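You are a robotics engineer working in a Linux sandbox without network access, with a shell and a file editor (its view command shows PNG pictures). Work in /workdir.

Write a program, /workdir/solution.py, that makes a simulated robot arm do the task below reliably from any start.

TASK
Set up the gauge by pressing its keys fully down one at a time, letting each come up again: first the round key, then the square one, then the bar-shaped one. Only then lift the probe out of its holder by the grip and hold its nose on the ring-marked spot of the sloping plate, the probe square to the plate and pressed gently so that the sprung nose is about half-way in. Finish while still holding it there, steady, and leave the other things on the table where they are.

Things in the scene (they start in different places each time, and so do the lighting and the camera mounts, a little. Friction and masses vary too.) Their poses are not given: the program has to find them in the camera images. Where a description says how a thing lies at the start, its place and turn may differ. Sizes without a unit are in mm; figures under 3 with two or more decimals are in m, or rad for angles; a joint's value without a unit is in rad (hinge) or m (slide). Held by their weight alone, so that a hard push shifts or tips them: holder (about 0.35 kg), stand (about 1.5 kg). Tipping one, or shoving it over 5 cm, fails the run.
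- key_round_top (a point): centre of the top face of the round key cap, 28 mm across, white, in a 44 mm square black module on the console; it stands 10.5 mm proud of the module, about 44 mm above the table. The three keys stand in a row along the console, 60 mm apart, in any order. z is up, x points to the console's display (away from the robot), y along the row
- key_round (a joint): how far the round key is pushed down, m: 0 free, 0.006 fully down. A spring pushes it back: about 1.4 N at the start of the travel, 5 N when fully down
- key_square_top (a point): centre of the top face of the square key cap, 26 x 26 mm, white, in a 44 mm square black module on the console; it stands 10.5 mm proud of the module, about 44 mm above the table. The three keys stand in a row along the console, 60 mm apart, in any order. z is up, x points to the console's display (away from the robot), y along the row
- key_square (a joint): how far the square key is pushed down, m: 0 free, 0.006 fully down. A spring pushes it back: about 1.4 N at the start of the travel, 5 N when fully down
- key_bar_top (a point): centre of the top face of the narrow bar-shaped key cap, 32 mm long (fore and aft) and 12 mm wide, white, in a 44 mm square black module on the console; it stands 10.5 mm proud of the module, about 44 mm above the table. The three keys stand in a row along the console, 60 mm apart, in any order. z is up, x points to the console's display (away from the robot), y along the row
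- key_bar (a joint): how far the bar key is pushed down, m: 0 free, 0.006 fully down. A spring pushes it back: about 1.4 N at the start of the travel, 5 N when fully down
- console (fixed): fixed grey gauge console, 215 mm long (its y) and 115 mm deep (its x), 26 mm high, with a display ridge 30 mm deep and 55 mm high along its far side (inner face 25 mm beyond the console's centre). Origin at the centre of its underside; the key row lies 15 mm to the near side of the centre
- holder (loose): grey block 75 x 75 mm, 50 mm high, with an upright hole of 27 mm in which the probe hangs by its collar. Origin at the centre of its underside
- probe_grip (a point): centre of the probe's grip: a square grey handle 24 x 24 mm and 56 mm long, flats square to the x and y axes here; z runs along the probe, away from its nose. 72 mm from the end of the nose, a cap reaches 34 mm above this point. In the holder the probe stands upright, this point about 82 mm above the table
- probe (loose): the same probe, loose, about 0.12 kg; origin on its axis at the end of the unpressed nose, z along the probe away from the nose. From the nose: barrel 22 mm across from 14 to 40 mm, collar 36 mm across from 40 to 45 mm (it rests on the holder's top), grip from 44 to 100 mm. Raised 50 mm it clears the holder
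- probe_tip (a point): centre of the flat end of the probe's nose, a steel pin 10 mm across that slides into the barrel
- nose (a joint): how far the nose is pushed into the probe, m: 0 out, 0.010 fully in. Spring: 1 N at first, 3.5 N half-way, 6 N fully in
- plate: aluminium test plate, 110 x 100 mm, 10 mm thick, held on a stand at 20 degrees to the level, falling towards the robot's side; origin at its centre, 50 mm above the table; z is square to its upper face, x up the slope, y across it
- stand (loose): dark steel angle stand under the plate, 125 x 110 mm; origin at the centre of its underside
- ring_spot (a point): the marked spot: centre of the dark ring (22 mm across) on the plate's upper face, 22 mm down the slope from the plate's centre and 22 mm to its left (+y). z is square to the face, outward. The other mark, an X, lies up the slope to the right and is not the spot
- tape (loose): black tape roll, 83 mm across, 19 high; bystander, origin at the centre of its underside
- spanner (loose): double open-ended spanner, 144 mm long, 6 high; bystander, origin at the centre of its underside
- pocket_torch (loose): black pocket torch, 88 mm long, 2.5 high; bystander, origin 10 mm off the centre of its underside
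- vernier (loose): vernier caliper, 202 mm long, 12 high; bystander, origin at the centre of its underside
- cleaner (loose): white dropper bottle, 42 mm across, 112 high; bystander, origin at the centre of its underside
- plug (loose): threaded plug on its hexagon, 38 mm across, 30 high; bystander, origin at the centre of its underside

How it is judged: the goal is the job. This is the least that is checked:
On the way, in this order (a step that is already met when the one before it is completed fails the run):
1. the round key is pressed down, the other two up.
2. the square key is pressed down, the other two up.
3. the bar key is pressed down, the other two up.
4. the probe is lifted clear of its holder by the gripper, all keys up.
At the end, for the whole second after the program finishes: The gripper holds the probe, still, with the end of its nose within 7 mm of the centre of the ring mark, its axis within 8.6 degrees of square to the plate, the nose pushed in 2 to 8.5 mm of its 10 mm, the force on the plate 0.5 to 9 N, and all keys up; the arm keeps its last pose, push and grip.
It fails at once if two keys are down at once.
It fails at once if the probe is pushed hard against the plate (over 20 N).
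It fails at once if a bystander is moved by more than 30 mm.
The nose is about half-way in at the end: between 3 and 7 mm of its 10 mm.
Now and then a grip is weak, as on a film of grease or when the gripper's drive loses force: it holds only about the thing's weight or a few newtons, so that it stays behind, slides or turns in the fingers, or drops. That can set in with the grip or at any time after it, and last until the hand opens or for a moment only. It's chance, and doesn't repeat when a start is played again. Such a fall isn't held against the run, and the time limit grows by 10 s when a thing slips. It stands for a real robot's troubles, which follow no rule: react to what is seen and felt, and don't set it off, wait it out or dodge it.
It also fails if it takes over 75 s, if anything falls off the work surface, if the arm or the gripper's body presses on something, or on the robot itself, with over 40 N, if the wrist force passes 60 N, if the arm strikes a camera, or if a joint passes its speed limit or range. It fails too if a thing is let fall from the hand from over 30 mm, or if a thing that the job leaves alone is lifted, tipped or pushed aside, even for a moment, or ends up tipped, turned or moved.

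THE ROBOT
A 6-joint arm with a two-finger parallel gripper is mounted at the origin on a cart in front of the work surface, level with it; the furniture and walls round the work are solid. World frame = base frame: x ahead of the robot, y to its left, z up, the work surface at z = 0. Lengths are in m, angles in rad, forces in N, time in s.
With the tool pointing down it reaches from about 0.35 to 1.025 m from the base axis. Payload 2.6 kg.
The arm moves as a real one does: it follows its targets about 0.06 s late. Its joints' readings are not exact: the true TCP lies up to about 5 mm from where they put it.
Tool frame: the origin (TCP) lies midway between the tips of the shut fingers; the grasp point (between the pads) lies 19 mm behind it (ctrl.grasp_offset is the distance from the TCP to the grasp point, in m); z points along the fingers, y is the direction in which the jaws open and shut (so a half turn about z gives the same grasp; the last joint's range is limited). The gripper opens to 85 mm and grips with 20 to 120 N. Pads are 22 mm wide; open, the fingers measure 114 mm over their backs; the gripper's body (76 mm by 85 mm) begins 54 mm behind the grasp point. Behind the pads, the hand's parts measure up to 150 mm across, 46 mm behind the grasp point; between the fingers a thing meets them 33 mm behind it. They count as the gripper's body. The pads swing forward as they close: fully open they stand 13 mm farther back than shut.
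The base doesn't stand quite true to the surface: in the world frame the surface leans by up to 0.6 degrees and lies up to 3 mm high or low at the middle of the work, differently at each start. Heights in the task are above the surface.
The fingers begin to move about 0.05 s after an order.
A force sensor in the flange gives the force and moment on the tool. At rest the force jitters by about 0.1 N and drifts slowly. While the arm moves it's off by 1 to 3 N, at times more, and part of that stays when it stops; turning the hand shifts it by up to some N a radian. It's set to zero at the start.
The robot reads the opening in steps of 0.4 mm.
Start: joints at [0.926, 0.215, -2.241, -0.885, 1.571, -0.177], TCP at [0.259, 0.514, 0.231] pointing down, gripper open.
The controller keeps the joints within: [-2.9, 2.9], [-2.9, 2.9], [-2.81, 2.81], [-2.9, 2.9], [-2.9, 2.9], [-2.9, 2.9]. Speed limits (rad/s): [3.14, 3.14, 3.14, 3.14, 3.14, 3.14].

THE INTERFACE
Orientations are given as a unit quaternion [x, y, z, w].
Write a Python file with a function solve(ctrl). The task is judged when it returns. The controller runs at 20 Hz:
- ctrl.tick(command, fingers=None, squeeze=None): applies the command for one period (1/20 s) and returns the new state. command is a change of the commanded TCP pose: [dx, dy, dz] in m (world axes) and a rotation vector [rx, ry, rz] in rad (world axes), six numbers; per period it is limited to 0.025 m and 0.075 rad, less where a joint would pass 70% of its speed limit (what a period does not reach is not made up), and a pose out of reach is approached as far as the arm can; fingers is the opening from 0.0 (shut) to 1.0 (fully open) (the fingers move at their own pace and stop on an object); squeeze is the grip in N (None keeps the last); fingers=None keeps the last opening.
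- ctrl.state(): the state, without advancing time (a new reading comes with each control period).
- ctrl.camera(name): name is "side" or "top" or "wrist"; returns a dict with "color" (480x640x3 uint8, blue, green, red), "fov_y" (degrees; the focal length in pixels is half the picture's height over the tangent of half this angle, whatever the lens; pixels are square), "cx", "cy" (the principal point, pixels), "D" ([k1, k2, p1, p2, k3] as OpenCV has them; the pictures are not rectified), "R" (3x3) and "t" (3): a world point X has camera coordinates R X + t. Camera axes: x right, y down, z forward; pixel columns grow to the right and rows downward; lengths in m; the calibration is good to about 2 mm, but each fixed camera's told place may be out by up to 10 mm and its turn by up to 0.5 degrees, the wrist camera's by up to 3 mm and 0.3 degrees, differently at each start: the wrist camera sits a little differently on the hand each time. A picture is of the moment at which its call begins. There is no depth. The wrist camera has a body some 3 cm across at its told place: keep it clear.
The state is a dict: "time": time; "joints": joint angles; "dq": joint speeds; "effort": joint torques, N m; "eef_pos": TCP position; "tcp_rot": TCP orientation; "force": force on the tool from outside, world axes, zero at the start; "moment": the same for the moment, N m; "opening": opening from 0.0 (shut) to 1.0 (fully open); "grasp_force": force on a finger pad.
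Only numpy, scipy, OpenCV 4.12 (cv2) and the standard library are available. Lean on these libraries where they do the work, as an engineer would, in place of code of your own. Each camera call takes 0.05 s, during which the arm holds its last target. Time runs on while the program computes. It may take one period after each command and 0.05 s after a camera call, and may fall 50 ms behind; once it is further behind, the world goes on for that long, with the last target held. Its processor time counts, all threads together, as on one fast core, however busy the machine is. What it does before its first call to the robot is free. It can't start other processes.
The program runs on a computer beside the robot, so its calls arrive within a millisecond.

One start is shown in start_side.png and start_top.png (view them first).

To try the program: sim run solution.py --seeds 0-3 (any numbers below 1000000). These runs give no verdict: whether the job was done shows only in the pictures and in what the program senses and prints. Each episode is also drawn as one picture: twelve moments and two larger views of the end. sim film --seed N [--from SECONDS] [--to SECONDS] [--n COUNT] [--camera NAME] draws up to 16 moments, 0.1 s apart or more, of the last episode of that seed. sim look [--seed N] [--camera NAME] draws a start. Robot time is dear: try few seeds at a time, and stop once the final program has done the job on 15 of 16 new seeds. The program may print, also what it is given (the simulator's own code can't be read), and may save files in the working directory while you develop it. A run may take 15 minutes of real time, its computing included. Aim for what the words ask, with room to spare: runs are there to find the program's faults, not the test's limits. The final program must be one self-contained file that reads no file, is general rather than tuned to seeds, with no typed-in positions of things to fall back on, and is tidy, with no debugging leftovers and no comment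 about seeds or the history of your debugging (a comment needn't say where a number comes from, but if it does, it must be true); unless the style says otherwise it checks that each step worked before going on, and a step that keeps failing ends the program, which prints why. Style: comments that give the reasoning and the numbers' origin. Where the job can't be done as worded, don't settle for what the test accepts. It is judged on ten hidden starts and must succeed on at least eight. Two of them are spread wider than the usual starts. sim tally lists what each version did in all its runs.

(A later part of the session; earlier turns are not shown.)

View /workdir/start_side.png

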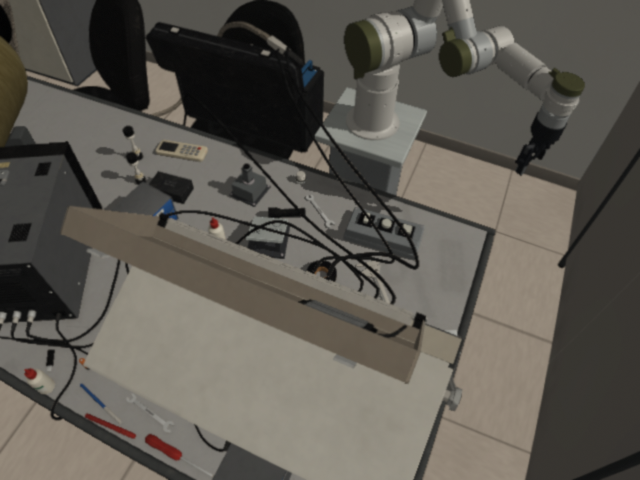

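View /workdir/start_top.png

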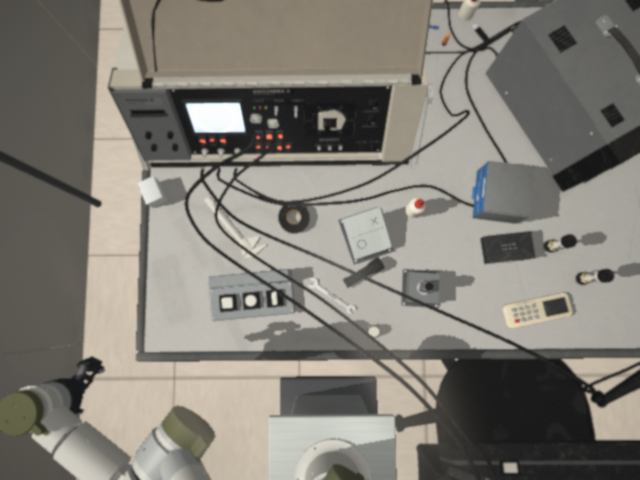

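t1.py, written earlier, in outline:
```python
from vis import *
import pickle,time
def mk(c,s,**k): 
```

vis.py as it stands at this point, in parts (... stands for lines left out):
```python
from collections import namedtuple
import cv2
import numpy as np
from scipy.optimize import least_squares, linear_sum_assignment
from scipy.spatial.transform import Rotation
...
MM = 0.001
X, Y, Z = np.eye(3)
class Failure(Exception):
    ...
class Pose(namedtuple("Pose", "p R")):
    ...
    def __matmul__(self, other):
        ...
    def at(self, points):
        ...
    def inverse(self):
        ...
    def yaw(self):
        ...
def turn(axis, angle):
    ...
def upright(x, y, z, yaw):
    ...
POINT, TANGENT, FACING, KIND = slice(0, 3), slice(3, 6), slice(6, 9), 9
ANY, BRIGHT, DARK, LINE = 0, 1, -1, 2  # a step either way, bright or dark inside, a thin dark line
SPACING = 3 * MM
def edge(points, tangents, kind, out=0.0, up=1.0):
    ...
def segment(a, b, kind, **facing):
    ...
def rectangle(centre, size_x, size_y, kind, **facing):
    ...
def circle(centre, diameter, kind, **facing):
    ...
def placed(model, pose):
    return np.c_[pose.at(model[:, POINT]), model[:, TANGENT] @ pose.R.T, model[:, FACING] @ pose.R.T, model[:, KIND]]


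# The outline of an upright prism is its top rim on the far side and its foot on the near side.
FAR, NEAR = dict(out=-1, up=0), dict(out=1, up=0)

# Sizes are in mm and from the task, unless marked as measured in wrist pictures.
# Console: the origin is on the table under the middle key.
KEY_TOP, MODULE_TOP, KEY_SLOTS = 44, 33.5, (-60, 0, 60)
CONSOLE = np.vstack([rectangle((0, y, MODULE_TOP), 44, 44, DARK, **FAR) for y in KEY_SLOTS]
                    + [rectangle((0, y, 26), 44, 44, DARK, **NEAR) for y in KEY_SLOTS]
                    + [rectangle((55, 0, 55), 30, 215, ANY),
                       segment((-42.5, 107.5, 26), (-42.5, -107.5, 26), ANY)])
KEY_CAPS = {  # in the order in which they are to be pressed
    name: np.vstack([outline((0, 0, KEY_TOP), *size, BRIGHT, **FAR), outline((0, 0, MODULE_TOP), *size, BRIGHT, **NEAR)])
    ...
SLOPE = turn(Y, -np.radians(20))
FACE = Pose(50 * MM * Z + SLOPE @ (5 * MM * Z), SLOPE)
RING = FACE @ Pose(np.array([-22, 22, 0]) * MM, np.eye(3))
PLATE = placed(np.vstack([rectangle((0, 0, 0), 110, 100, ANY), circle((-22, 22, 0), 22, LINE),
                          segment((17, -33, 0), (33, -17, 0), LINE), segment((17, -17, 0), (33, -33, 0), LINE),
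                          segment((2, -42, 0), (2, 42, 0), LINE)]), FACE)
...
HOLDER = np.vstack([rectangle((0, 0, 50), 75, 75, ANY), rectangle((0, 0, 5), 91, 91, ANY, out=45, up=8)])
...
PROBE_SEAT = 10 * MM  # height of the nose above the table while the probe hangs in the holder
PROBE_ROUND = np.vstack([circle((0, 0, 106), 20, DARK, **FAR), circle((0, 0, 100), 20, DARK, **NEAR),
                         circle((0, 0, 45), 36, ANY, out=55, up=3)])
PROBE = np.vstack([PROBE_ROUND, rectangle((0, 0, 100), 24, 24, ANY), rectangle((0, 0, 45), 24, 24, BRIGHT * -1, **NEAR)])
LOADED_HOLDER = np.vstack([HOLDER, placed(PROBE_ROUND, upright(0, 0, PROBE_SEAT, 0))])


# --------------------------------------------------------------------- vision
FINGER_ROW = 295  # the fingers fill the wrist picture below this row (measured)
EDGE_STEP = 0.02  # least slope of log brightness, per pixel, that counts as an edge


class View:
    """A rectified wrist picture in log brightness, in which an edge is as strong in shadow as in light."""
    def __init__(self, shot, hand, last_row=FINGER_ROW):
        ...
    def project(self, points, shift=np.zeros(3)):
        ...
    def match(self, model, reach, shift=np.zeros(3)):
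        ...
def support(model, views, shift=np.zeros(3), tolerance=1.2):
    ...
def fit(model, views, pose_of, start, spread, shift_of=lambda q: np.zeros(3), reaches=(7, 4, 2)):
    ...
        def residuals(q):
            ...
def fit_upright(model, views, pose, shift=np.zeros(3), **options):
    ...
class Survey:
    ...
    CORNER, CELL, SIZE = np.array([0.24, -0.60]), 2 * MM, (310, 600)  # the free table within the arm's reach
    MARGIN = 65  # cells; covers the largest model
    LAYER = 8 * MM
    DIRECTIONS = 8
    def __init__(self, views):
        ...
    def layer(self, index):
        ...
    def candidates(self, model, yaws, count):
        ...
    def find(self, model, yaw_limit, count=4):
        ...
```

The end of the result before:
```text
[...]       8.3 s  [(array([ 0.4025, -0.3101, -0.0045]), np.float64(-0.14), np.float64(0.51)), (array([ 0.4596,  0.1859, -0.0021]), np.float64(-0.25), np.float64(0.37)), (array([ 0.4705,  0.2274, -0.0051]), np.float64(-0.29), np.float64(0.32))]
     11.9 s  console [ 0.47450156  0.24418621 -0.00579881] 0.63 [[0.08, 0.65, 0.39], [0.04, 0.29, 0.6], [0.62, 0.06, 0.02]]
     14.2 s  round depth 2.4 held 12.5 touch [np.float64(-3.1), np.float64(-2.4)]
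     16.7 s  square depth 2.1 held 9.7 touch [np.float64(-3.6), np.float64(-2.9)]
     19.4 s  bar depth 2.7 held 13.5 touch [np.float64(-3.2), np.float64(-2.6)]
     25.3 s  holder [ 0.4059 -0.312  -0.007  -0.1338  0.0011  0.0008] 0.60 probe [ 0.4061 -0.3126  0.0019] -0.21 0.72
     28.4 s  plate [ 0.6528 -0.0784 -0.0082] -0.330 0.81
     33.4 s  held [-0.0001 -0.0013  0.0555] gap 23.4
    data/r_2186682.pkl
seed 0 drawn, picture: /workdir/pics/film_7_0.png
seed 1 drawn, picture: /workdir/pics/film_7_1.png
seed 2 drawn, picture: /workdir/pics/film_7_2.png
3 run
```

```bash
cd /workdir; cat > t2.py <<'E'
from t1 import *
import vis
R={'2186694':([0.5063,0.1703,-0.002,-.3],[.3833,-.3297,0,-.3865],[-.0001,.0009],[.6377,-.103,-.0045,.138],-.37,('square','round','bar')),
'2186709':([0.3903,0.3172,-0.004,.26],[.5165,-.2296,0.0005,-.1857],[-.0008,.0033],[.5362,-.0618,-.0062,.362],-.18,('round','bar','square')),
'2186682':([0.4745,0.2442,-0.0058,-.26],[.4059,-.312,-.007,-.1338],[.0011,.0008],[.6528,-.0784,-.0082,-.33],-.21,('bar','round','square'))}
class Sc:
    def __init__(s,pose,q,c): s.R=pose.R; s.pose=pose; s.q=q; s.c=c
    def at(s,P): return s.pose.at((P-s.c)*[1+s.q[3],1+s.q[4],1]+s.c+s.q[:3])
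def part(n,m,V,pose,sh):
    c=m[:,:3].mean(0);sz=np.ptp(m[:,:3],axis=0)
    q,s=fit(m,V,lambda q:Sc(pose,q,c),np.zeros(5),[.005]*3+[.1]*2,lambda q:sh,reaches=(4,3,2))
    print('  ',n,(q[:3]*1e3).round(1),q[3:].round(3),round(s,2))
if __name__=='__main__':
  ims=[]
  for k,(c,h,sh,p,py,order) in R.items():
    D=pickle.load(open(f'data/r_{k}.pkl','rb'));V=[mk(*w) for w in D['w']];sh=np.r_[sh,0]
    print(k)
    c,h,p=upright(*c),upright(*h),upright(*p); pr=upright(*h.p+[0,0,.01],py)
    Vc=V[8:11]+[V[0],V[6],V[7]]
    part('mod far',np.vstack([rectangle((0, y, MODULE_TOP), 44, 44, DARK, **FAR) for y in KEY_SLOTS]),Vc,c,sh)
    part('mod near',np.vstack([rectangle((0, y, 26), 44, 44, DARK, **NEAR) for y in KEY_SLOTS]),Vc,c,sh)
    part('ridge',rectangle((55, 0, 55), 30, 215, ANY),Vc,c,sh)
    for n,y in zip(order,KEY_SLOTS): part(n,placed(KEY_CAPS[n],upright(0,y*MM,0,0)),Vc,c,sh)
    Vh=V[11:14]+[V[17],V[4],V[5],V[3]]
    part('block',rectangle((0, 0, 50), 75, 75, ANY),Vh,h,sh)
    part('flange',rectangle((0, 0, 5), 91, 91, ANY, out=45, up=8),Vh,h,sh)
    part('cap',PROBE_ROUND[PROBE_ROUND[:,2]>.05],Vh,pr,sh)
    part('collar',PROBE_ROUND[PROBE_ROUND[:,2]<.05],Vh,pr,sh)
    part('griptop',rectangle((0, 0, 100), 24, 24, ANY),Vh,pr,sh)
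    Vp=V[14:17]+V[1:4]
    part('outline',rectangle((0, 0, 0), 110, 100, ANY),Vp,p@FACE,sh)
    part('ring',circle((-22, 22, 0), 22, LINE),Vp,p@FACE,sh)
    part('X',np.vstack([segment((17, -33, 0), (33, -17, 0), LINE), segment((17, -17, 0), (33, -33, 0), LINE)]),Vp,p@FACE,sh)
    part('marks',placed(PLATE[PLATE[:,9]==2],FACE.inverse()),Vp,p@FACE,sh)
    a=draw(V[10],[placed(CONSOLE,c)]+[placed(KEY_CAPS[n],c@upright(0,y*MM,0,0)) for n,y in zip(order,KEY_SLOTS)])[100:600,200:1150]
    b=draw(V[11],[placed(HOLDER,h),placed(PROBE,pr)],sh)[150:650,450:950]
    e=draw(V[16],[placed(PLATE,p)],sh)[50:550,450:1000]
    ims.append(np.hstack([a,b,e]))
  cv2.imwrite('m0.png',np.vstack(ims))
E
python3 t2.py
```

View /workdir/m0.png

View /workdir/pics/film_7_0.png

```text
2186694
   mod far [-1.  -0.9  0.7] [-0.036 -0.004] 0.75
   mod near [-1.  -1.1  6.8] [ 0.035 -0.007] 0.72
   ridge [ 0.1  0.8 -5.3] [ 0.018 -0.006] 0.65
   square [-1.  -0.9  1.8] [ 0.051 -0.004] 0.67
   round [-0.6 -1.   1.9] [-0.014 -0.016] 0.73
   bar [-0.1 -1.4  4.3] [-0.047 -0.028] 0.69
   block [-0.5  0.6 -1.3] [ 0.001 -0.002] 0.76
   flange [-0.4  1.3 -3. ] [0.027 0.037] 0.77
   cap [ 0.4 -0.3 -0.1] [-0.024 -0.05 ] 0.65
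   collar [ 0.5  0.3 -2.2] [-0.047 -0.03 ] 0.73
   griptop [-0.3  0.2 -4.7] [ 0.008 -0.026] 0.49
   outline [0.1 0.2 1.1] [-0.003 -0.007] 0.74
   ring [ 0.6 -0.   5. ] [-0.022 -0.031] 0.76
   X [ 0.1 -0.1  2.9] [ 0.005 -0.005] 0.7
   marks [0.5 0.2 5.2] [-0.014 -0.017] 0.66
2186709
   mod far [ 0.2 -2.7  3.5] [-0.002 -0.013] 0.85
   mod near [-0.6 -2.5  7.6] [-0.005 -0.011] 0.9
   ridge [-0.6  0.2  2.1] [-0.026 -0.029] 0.64
   round [-0.4 -2.1  5.4] [-0.048 -0.051] 0.85
   bar [-0.2 -3.1  4.8] [-0.038 -0.05 ] 0.84
   square [-0.5 -3.6  3.4] [-0.014 -0.016] 0.72
   block [-0.5  0.7 -1.2] [-0.003 -0.01 ] 0.88
   flange [-1.5  1.  -3.4] [0.042 0.036] 0.9
   cap [ 1.   0.5 -0.7] [-0.039 -0.034] 0.84
   collar [ 0.6  0.6 -3.2] [-0.109 -0.061] 0.68
   griptop [ 0.4  0.4 -3.9] [-0.02  -0.035] 0.6
   outline [0.1 0.4 0.8] [-0.002 -0.01 ] 0.58
   ring [0.8 0.2 4.4] [-0.001 -0.039] 0.67
   X [0.5 0.7 4.6] [ 0.002 -0.002] 0.69
   marks [0.8 0.4 5.1] [-0.007 -0.016] 0.64
2186682
   mod far [ 0.2 -1.   0.8] [-0.045 -0.002] 0.91
   mod near [ 1.  -1.2  6.8] [ 0.008 -0.008] 0.69
   ridge [ 0.4  1.9 10.9] [-0.049 -0.036] 0.54
   bar [ 1.2 -0.7  2.7] [-0.024 -0.001] 0.78
   round [ 1.2 -0.7  3.6] [-0.045 -0.023] 0.8
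   square [ 0.9 -1.1  2.6] [-0.043 -0.002] 0.74
   block [0.  0.2 0.7] [-0.002 -0.001] 0.78
   flange [ 0.7  0.7 -0.4] [0.017 0.037] 0.87
   cap [ 0.3 -0.6  0.2] [-0.04  -0.028] 0.88
   collar [-0.1  0.1 -0.3] [-0.038 -0.014] 0.79
   griptop [ 0.2 -0.6 -2.2] [-0.013 -0.031] 0.7
   outline [-0.1  0.   2.2] [-0.007 -0.012] 0.66
   ring [ 0.5 -0.2  3.2] [-0.005 -0.021] 0.75
   X [ 0.1 -0.3  1.8] [ 0.006 -0.006] 0.76
   marks [ 0.3 -0.1  2.9] [-0.005 -0.004] 0.69
```

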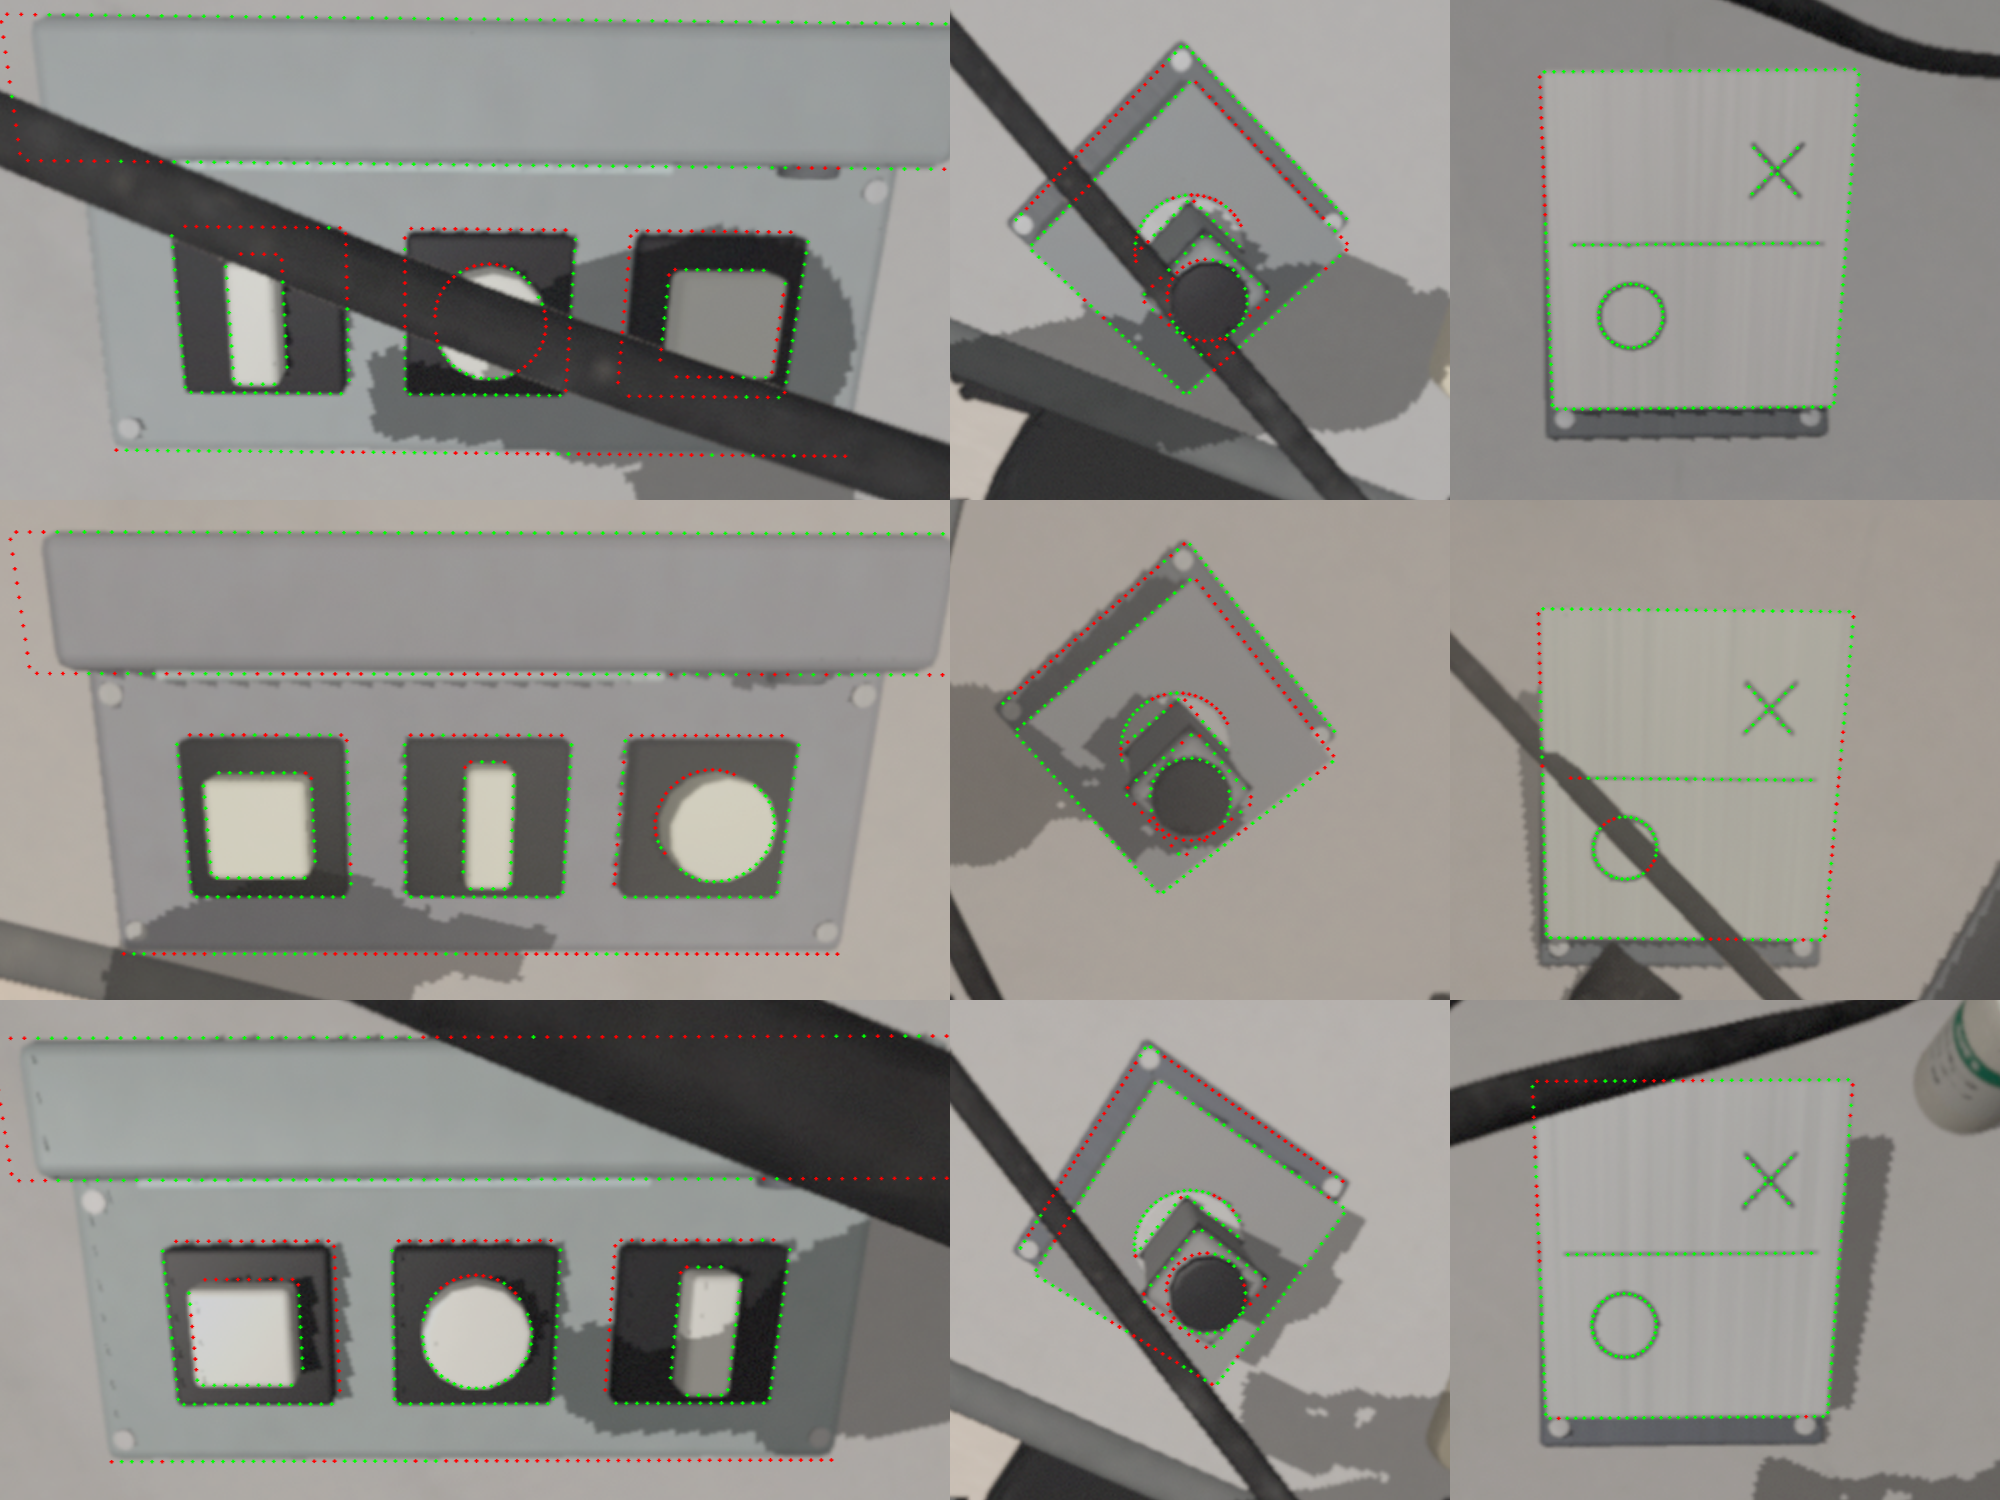

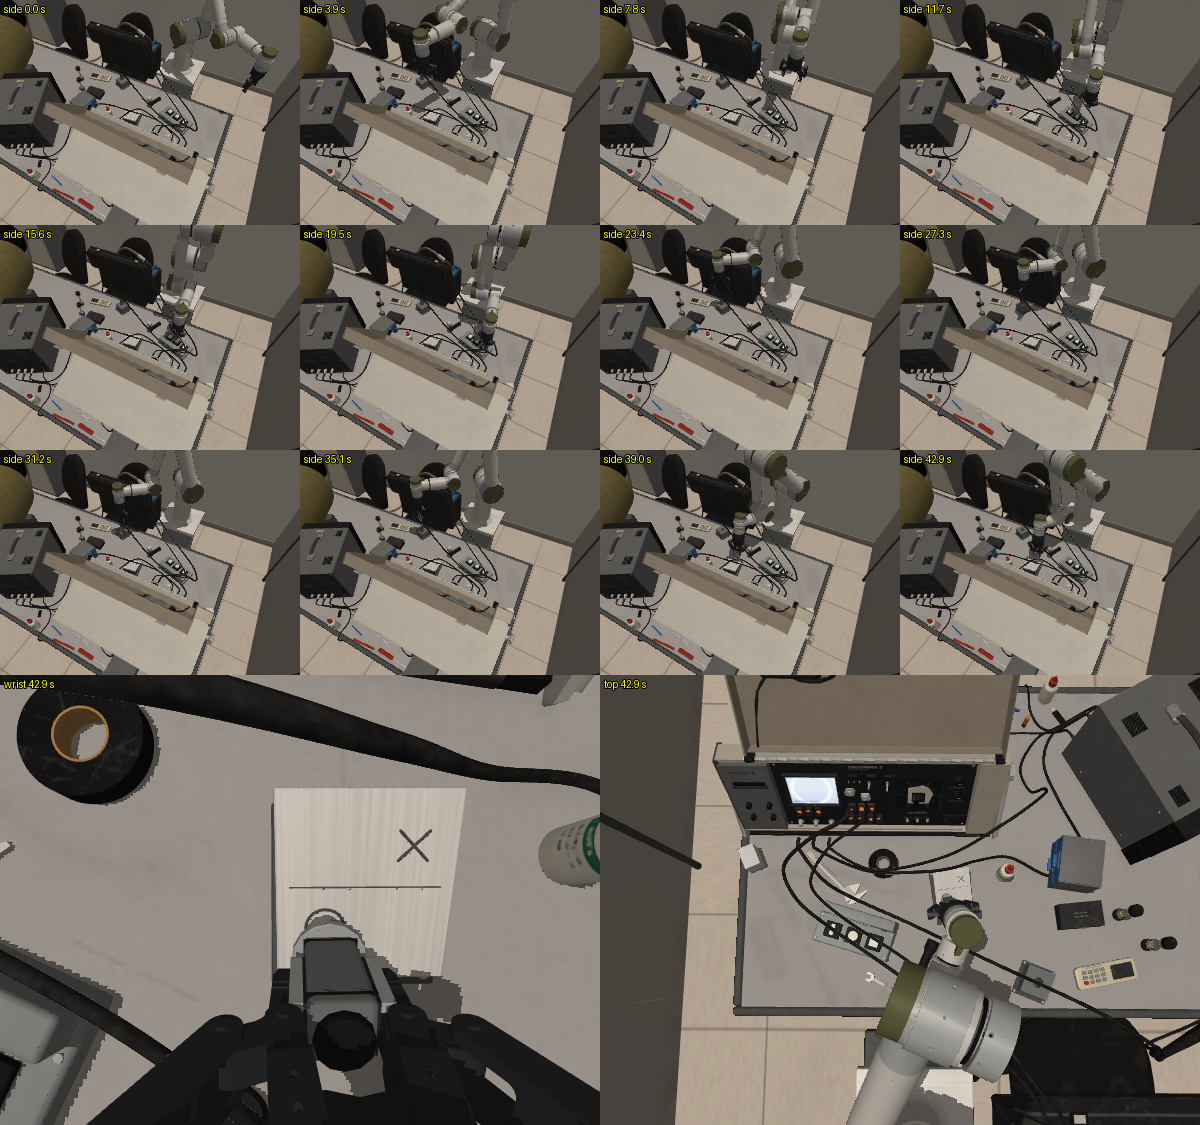

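```bash
cd /workdir; python3 - <<'E'
import re
s=open('vis.py').read()
a=s.index("# Sizes are in mm"); b=s.index("# --------------------------------------------------------------------- vision")
s=s[:a]+'''# Sizes are in mm and from the task, unless marked as measured in wrist pictures. Round parts show as
# polygons, whose mean diameter is a little under the stated one.
POLYGON = 0.975

# Console: the key modules and the long edges of the display ridge. The origin is on the table under the middle key.
KEY_TOP, KEY_SLOTS = 44, (-60, 0, 60)
CONSOLE = np.vstack([rectangle((0, y, KEY_TOP - 10.5), 44, 44, DARK) for y in KEY_SLOTS]
                    + [segment((x, -100, 55), (x, 100, 55), ANY) for x in (40, 70)])
KEY_CAPS = {"round": circle((0, 0, KEY_TOP), 28 * POLYGON, BRIGHT),  # in the order in which they are pressed
            "square": rectangle((0, 0, KEY_TOP), 26, 26, BRIGHT),
            "bar": rectangle((0, 0, KEY_TOP), 32, 12, BRIGHT)}

# Plate: the origin is on the table under the plate's centre; FACE is its upper face.
# The X and the scribed line are measured; they locate the ring when a cable hides it.
SLOPE = turn(Y, -np.radians(20))
FACE = Pose(50 * MM * Z + SLOPE @ (5 * MM * Z), SLOPE)
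RING = FACE @ Pose(np.array([-22, 22, 0]) * MM, np.eye(3))
PLATE = placed(np.vstack([rectangle((0, 0, 0), 110, 100, ANY), circle((-22, 22, 0), 22, LINE),
                          segment((17, -33, 0), (33, -17, 0), LINE), segment((17, -17, 0), (33, -33, 0), LINE),
                          segment((2, -42, 0), (2, 42, 0), LINE)]), FACE)

# Holder: the foot flange (measured) shows only where the block does not hide it.
HOLDER = np.vstack([rectangle((0, 0, 50), 75, 75, ANY), rectangle((0, 0, 3), 94, 94, ANY, out=47, up=9)])

# Probe: the origin is at the end of the nose. The cap's diameter is measured.
PROBE_SEAT = 10 * MM  # height of the nose above the table while the probe hangs in the holder
CAP = np.vstack([circle((0, 0, 106), 20 * POLYGON, DARK, **FAR), circle((0, 0, 100), 20 * POLYGON, DARK, **NEAR)])
COLLAR = circle((0, 0, 45), 36 * POLYGON, ANY, out=55, up=3)
PROBE = np.vstack([CAP, COLLAR, rectangle((0, 0, 99), 24, 24, ANY), rectangle((0, 0, 45), 24, 24, DARK, **NEAR)])
LOADED_HOLDER = np.vstack([HOLDER, placed(np.vstack([CAP, COLLAR]), upright(0, 0, PROBE_SEAT, 0))])
# In the hand the fingers hide the probe's sides; what shows is the cap and the side that faces the camera (+x).
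BARREL_END = circle((0, 0, 14), 22 * POLYGON, ANY)
HELD_PROBE = np.vstack([CAP, COLLAR[COLLAR[:, 0] > 8 * MM], BARREL_END[BARREL_END[:, 0] > 8 * MM],
                        segment((12, -11, 45), (12, 11, 45), DARK), segment((12, -11, 99.5), (12, 11, 99.5), BRIGHT),
                        segment((12, -12, 50), (12, -12, 95), ANY), segment((12, 12, 50), (12, 12, 95), ANY)])


'''+s[b:]
open('vis.py','w').write(s)
E
cat > t3.py <<'E'
from t1 import *
from t2 import R,part
DOWN=turn(X,np.pi)
ims=[]
for k,(c,h,sh,p,py,order) in R.items():
    D=pickle.load(open(f'data/r_{k}.pkl','rb'));V=[mk(*w) for w in D['w']];sh=np.r_[sh,0]
    print(k)
    c,h,p=upright(*c),upright(*h),upright(*p)
    c,s=fit_upright(CONSOLE,V[8:11],c);print('con',c.p,s)
    for vs in (V[8:11],V[:11]):
      print(np.array([[support(placed(m,c@upright(0,y*MM,0,0)),vs) for y in KEY_SLOTS] for m in KEY_CAPS.values() ]).round(2).tolist())
    q, score = fit(LOADED_HOLDER, V[11:14], lambda q: upright(*q[:4]), [*h.p, h.yaw, 0, 0],[5 * MM] * 3 + [0.1] + [3 * MM] * 2, lambda q: np.r_[q[4:], 0], reaches=(12, 7, 4, 2))
    print('holder',q,score);sh=np.r_[q[4:],0]
    pr,s=fit_upright(PROBE,V[11:14],upright(*q[:3]+[0,0,.01],py),sh);print(pr.p,pr.yaw,s)
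    for vs in (V[14:17],V[14:17]+V[20:21],V[20:21],V[21:22]):
       p2,s=fit_upright(PLATE,vs,p,sh);print('plate',(p2@RING).p,s)
    print('held prior',(V[18].hand.inverse()@pr).p)
    row=[]
    for v in V[18:]:
        v.last_row=470
        po=lambda q:v.hand@Pose(q[:3],DOWN@turn(Y,q[3]))@upright(0,0,-.072,0)
        q,s=fit(HELD_PROBE,[v],po,[0,0,-.017,0],[.002,.002,.005,.05],lambda q:sh,reaches=(7,4,2,2));print('  held',q*[1e3,1e3,1e3,57.3],round(s,2),(v.hand.inverse()@po(q)).p*1e3)
        row.append(draw(v,[placed(HELD_PROBE,po(q))],sh,3)[750:1350,850:1250])
    ims.append(np.hstack(row))
    ring=p@RING;n=ring.R[:,2]
    L=D['log'][-78:]
    print(' '.join('%.1f:%.1f'%((l[2]['eef_pos']-ring.p)@n*1e3-55,l[2]['force']@n) for l in L))
cv2.imwrite('m0.png',np.vstack(ims))
E
python3 t3.py
```

View /workdir/m0.png

```text
2186694
con [ 0.5063  0.1703 -0.002 ] 0.8067940552016986
[[0.25, 0.29, 0.11], [0.34, 0.21, 0.12], [0.03, 0.04, 0.54]]
[[0.29, 0.41, 0.14], [0.37, 0.3, 0.14], [0.11, 0.13, 0.46]]
holder [ 0.3832 -0.3296 -0.002  -0.3873  0.0005  0.0013] 0.8028985507246377
[ 0.3833 -0.3303  0.0081] -0.37590378161423876 0.7313915857605178
plate [ 0.613  -0.0846  0.0429] 0.8888888888888888
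plate [ 0.6129 -0.0846  0.0428] 0.908675799086758
plate [ 0.6129 -0.0846  0.0421] 0.9452054794520548
plate [ 0.6132 -0.085   0.0424] 0.9101123595505618
held prior [ 0.0014 -0.0002  0.0569]
  held [  1.3546  -0.5544 -16.6287   1.5414] 0.43 [-0.582  -0.5544 55.3452]
  held [  1.3416  -0.5391 -15.5404   0.3044] 0.47 [ 0.9591 -0.5391 56.4586]
  held [  1.1169  -0.4945 -15.3484   0.5047] 0.48 [ 0.4827 -0.4945 56.6488]
  held [  1.33    -0.5231 -15.992    0.379 ] 0.45 [ 0.8539 -0.5231 56.0065]
  held [  1.4472  -0.5379 -15.1101   0.0622] 0.46 [ 1.3691 -0.5379 56.8899]
11.8:0.8 11.6:-0.4 11.8:0.3 11.7:0.1 11.6:0.1 11.7:0.8 11.7:0.4 11.6:-0.2 11.8:0.2 11.9:0.6 11.9:-0.1 12.0:0.4 12.0:0.1 11.5:-0.5 10.9:0.2 10.4:0.5 9.8:-0.1 9.3:-0.0 8.8:-0.1 8.5:-0.1 8.2:-0.4 7.9:-0.2 7.6:-0.4 7.3:0.0 7.1:-0.3 6.8:0.3 6.6:-0.1 6.3:0.3 6.1:0.4 5.8:0.6 5.6:0.0 5.3:-0.1 5.1:0.3 4.8:0.2 4.6:1.1 4.5:1.6 4.2:1.7 4.0:1.8 3.7:1.4 3.5:1.9 3.3:2.1 3.0:2.3 2.8:2.2 2.5:2.3 2.3:2.6 2.0:2.4 1.7:2.7 1.5:2.7 1.2:2.9 1.0:3.1 0.7:2.9 0.5:3.3 0.2:3.4 -0.0:3.7 -0.3:3.4 -0.5:3.8 -0.8:4.0 -1.0:4.2 -1.3:4.1 -1.5:4.3 -1.8:4.9 -2.0:4.7 -2.3:4.9 -2.6:4.9 -2.8:4.9 -3.1:5.4 -3.3:5.3 -3.6:5.3 -3.8:5.4 -3.9:5.7 -3.9:6.0 -3.9:5.4 -3.9:5.2 -3.9:5.4 -3.9:5.1 -3.9:5.7 -3.9:5.8 -3.9:5.5
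2186709
con [ 0.3904  0.3172 -0.004 ] 0.8630573248407644
[[0.67, 0.04, 0.37], [0.32, 0.02, 0.6], [0.06, 0.89, 0.01]]
[[0.65, 0.07, 0.37], [0.4, 0.03, 0.57], [0.1, 0.72, 0.09]]
holder [ 0.5165 -0.2294 -0.0027 -0.1856  0.0002  0.0036] 0.8546511627906976
[ 0.5174 -0.2297  0.0068] -0.08300671253157806 0.7045454545454546
plate [ 0.5084 -0.0491  0.0413] 0.7640791476407914
plate [ 0.5083 -0.0492  0.0414] 0.7636986301369864
plate [ 0.5081 -0.0492  0.0414] 0.7488584474885844
plate [ 0.5083 -0.0495  0.042 ] 0.7078651685393258
held prior [ 0.0001 -0.0003  0.059 ]
  held [  1.6334   0.0894 -15.3499   1.1278] 0.52 [ 0.2164  0.0894 56.6362]
  held [  4.9132  -0.9897 -23.5226   1.7929] 0.62 [ 2.6608 -0.9897 48.4421]
  held [  4.4203  -0.8466 -20.9515   2.6218] 0.62 [ 1.1271 -0.8466 50.9731]
  held [  1.5114   0.1677 -15.019    0.7711] 0.53 [ 0.5424  0.1677 56.9744]
  held [  1.3689   0.2061 -14.611    0.5153] 0.53 [ 0.7214  0.2061 57.386 ]
14.0:-0.4 14.1:0.2 14.1:0.0 14.0:0.4 14.0:-0.1 14.0:-0.6 13.7:0.3 13.1:0.2 12.7:0.2 12.6:0.2 12.4:0.2 12.4:-0.1 12.4:0.6 12.4:0.6 12.4:0.5 12.4:0.5 12.4:0.5 12.0:0.7 11.4:-0.2 10.7:0.3 10.0:-0.4 9.3:0.5 8.6:-0.3 8.4:0.2 8.3:0.3 8.1:0.3 7.8:-0.0 7.6:0.1 7.4:-0.0 7.3:-0.2 7.0:0.3 6.8:0.1 6.6:0.6 6.5:1.5 6.3:1.1 6.0:1.2 5.8:1.6 5.6:1.7 5.3:1.9 5.1:1.8 4.8:2.0 4.6:2.5 4.3:2.3 4.1:2.7 3.8:2.4 3.6:2.6 3.3:2.8 3.1:3.2 2.8:3.0 2.6:4.0 2.3:3.6 2.1:3.5 1.8:3.7 1.6:3.5 1.3:4.2 1.0:4.0 0.8:4.5 0.5:4.5 0.3:4.5 0.0:4.7 -0.2:4.7 -0.5:4.7 -0.7:5.2 -1.0:5.1 -1.2:5.3 -1.5:5.8 -1.7:5.4 -2.0:5.6 -2.2:5.7 -2.3:5.9 -2.3:6.0 -2.3:5.8 -2.3:5.6 -2.3:5.6 -2.3:5.7 -2.3:5.5 -2.3:5.9 -2.3:6.0
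2186682
con [ 0.4745  0.2441 -0.0057] 0.8067940552016986
[[0.06, 0.61, 0.43], [0.02, 0.33, 0.71], [0.59, 0.04, 0.02]]
[[0.12, 0.61, 0.42], [0.06, 0.41, 0.64], [0.48, 0.12, 0.08]]
holder [ 0.4059 -0.3118 -0.0072 -0.137   0.0011  0.0007] 0.7884057971014493
[ 0.406  -0.3125  0.0024] -0.192383803338888 0.8580645161290322
plate [ 0.6388 -0.0503  0.039 ] 0.8097412480974124
plate [ 0.6387 -0.0502  0.0389] 0.8447488584474886
plate [ 0.6385 -0.0502  0.0381] 0.9178082191780822
plate [ 0.6387 -0.0501  0.0382] 0.8465909090909091
held prior [-0.0002 -0.0014  0.0551]
  held [  0.471   -0.2788 -17.4623   0.9577] 0.71 [-0.7324 -0.2788 54.5276]
  held [  0.623   -0.291  -17.6357   0.9015] 0.71 [-0.5097 -0.291  54.3554]
  held [  0.7579  -0.415  -17.5096   1.4647] 0.71 [-1.0824 -0.415  54.4669]
  held [  0.7203  -0.375  -17.4289   1.3524] 0.69 [-0.9789 -0.375  54.551 ]
  held [  0.4716  -0.349  -17.0908   1.0732] 0.73 [-0.8769 -0.349  54.8966]
12.2:0.1 11.8:-0.9 12.0:-0.6 12.1:-0.4 11.9:-0.7 12.0:-0.6 12.0:-0.3 11.9:-0.2 12.0:-0.2 12.1:-0.4 12.1:-0.7 12.1:-0.7 12.1:-0.3 11.7:-0.3 11.1:-0.8 10.5:-0.6 10.0:-0.3 9.4:-0.4 9.1:0.0 8.8:-0.4 8.4:-0.3 8.1:-0.7 7.8:-0.4 7.5:-0.2 7.3:-0.4 7.0:-0.4 6.8:-0.3 6.5:-0.4 6.3:-0.1 6.1:-0.2 5.8:0.1 5.6:-0.0 5.3:-0.1 5.1:-0.4 4.9:-0.3 4.6:-0.3 4.4:-0.0 4.1:0.3 3.9:-0.3 3.7:-0.1 3.4:-0.4 3.2:-0.6 3.0:-0.3 2.7:-0.4 2.5:-0.1 2.2:0.2 2.0:-0.2 1.7:0.0 1.6:0.8 1.4:1.4 1.1:1.2 0.8:1.2 0.6:1.8 0.3:1.5 0.0:1.1 -0.2:2.1 -0.5:1.9 -0.7:2.1 -1.0:1.9 -1.3:2.1 -1.5:2.2 -1.8:2.7 -2.1:2.9 -2.3:2.5 -2.6:2.5 -2.8:3.2 -3.1:3.0 -3.4:3.1 -3.6:3.0 -3.8:3.3 -3.8:3.1 -3.8:3.3 -3.8:3.7 -3.8:3.3 -3.8:3.2 -3.8:3.1 -3.7:3.3 -3.7:3.2
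```

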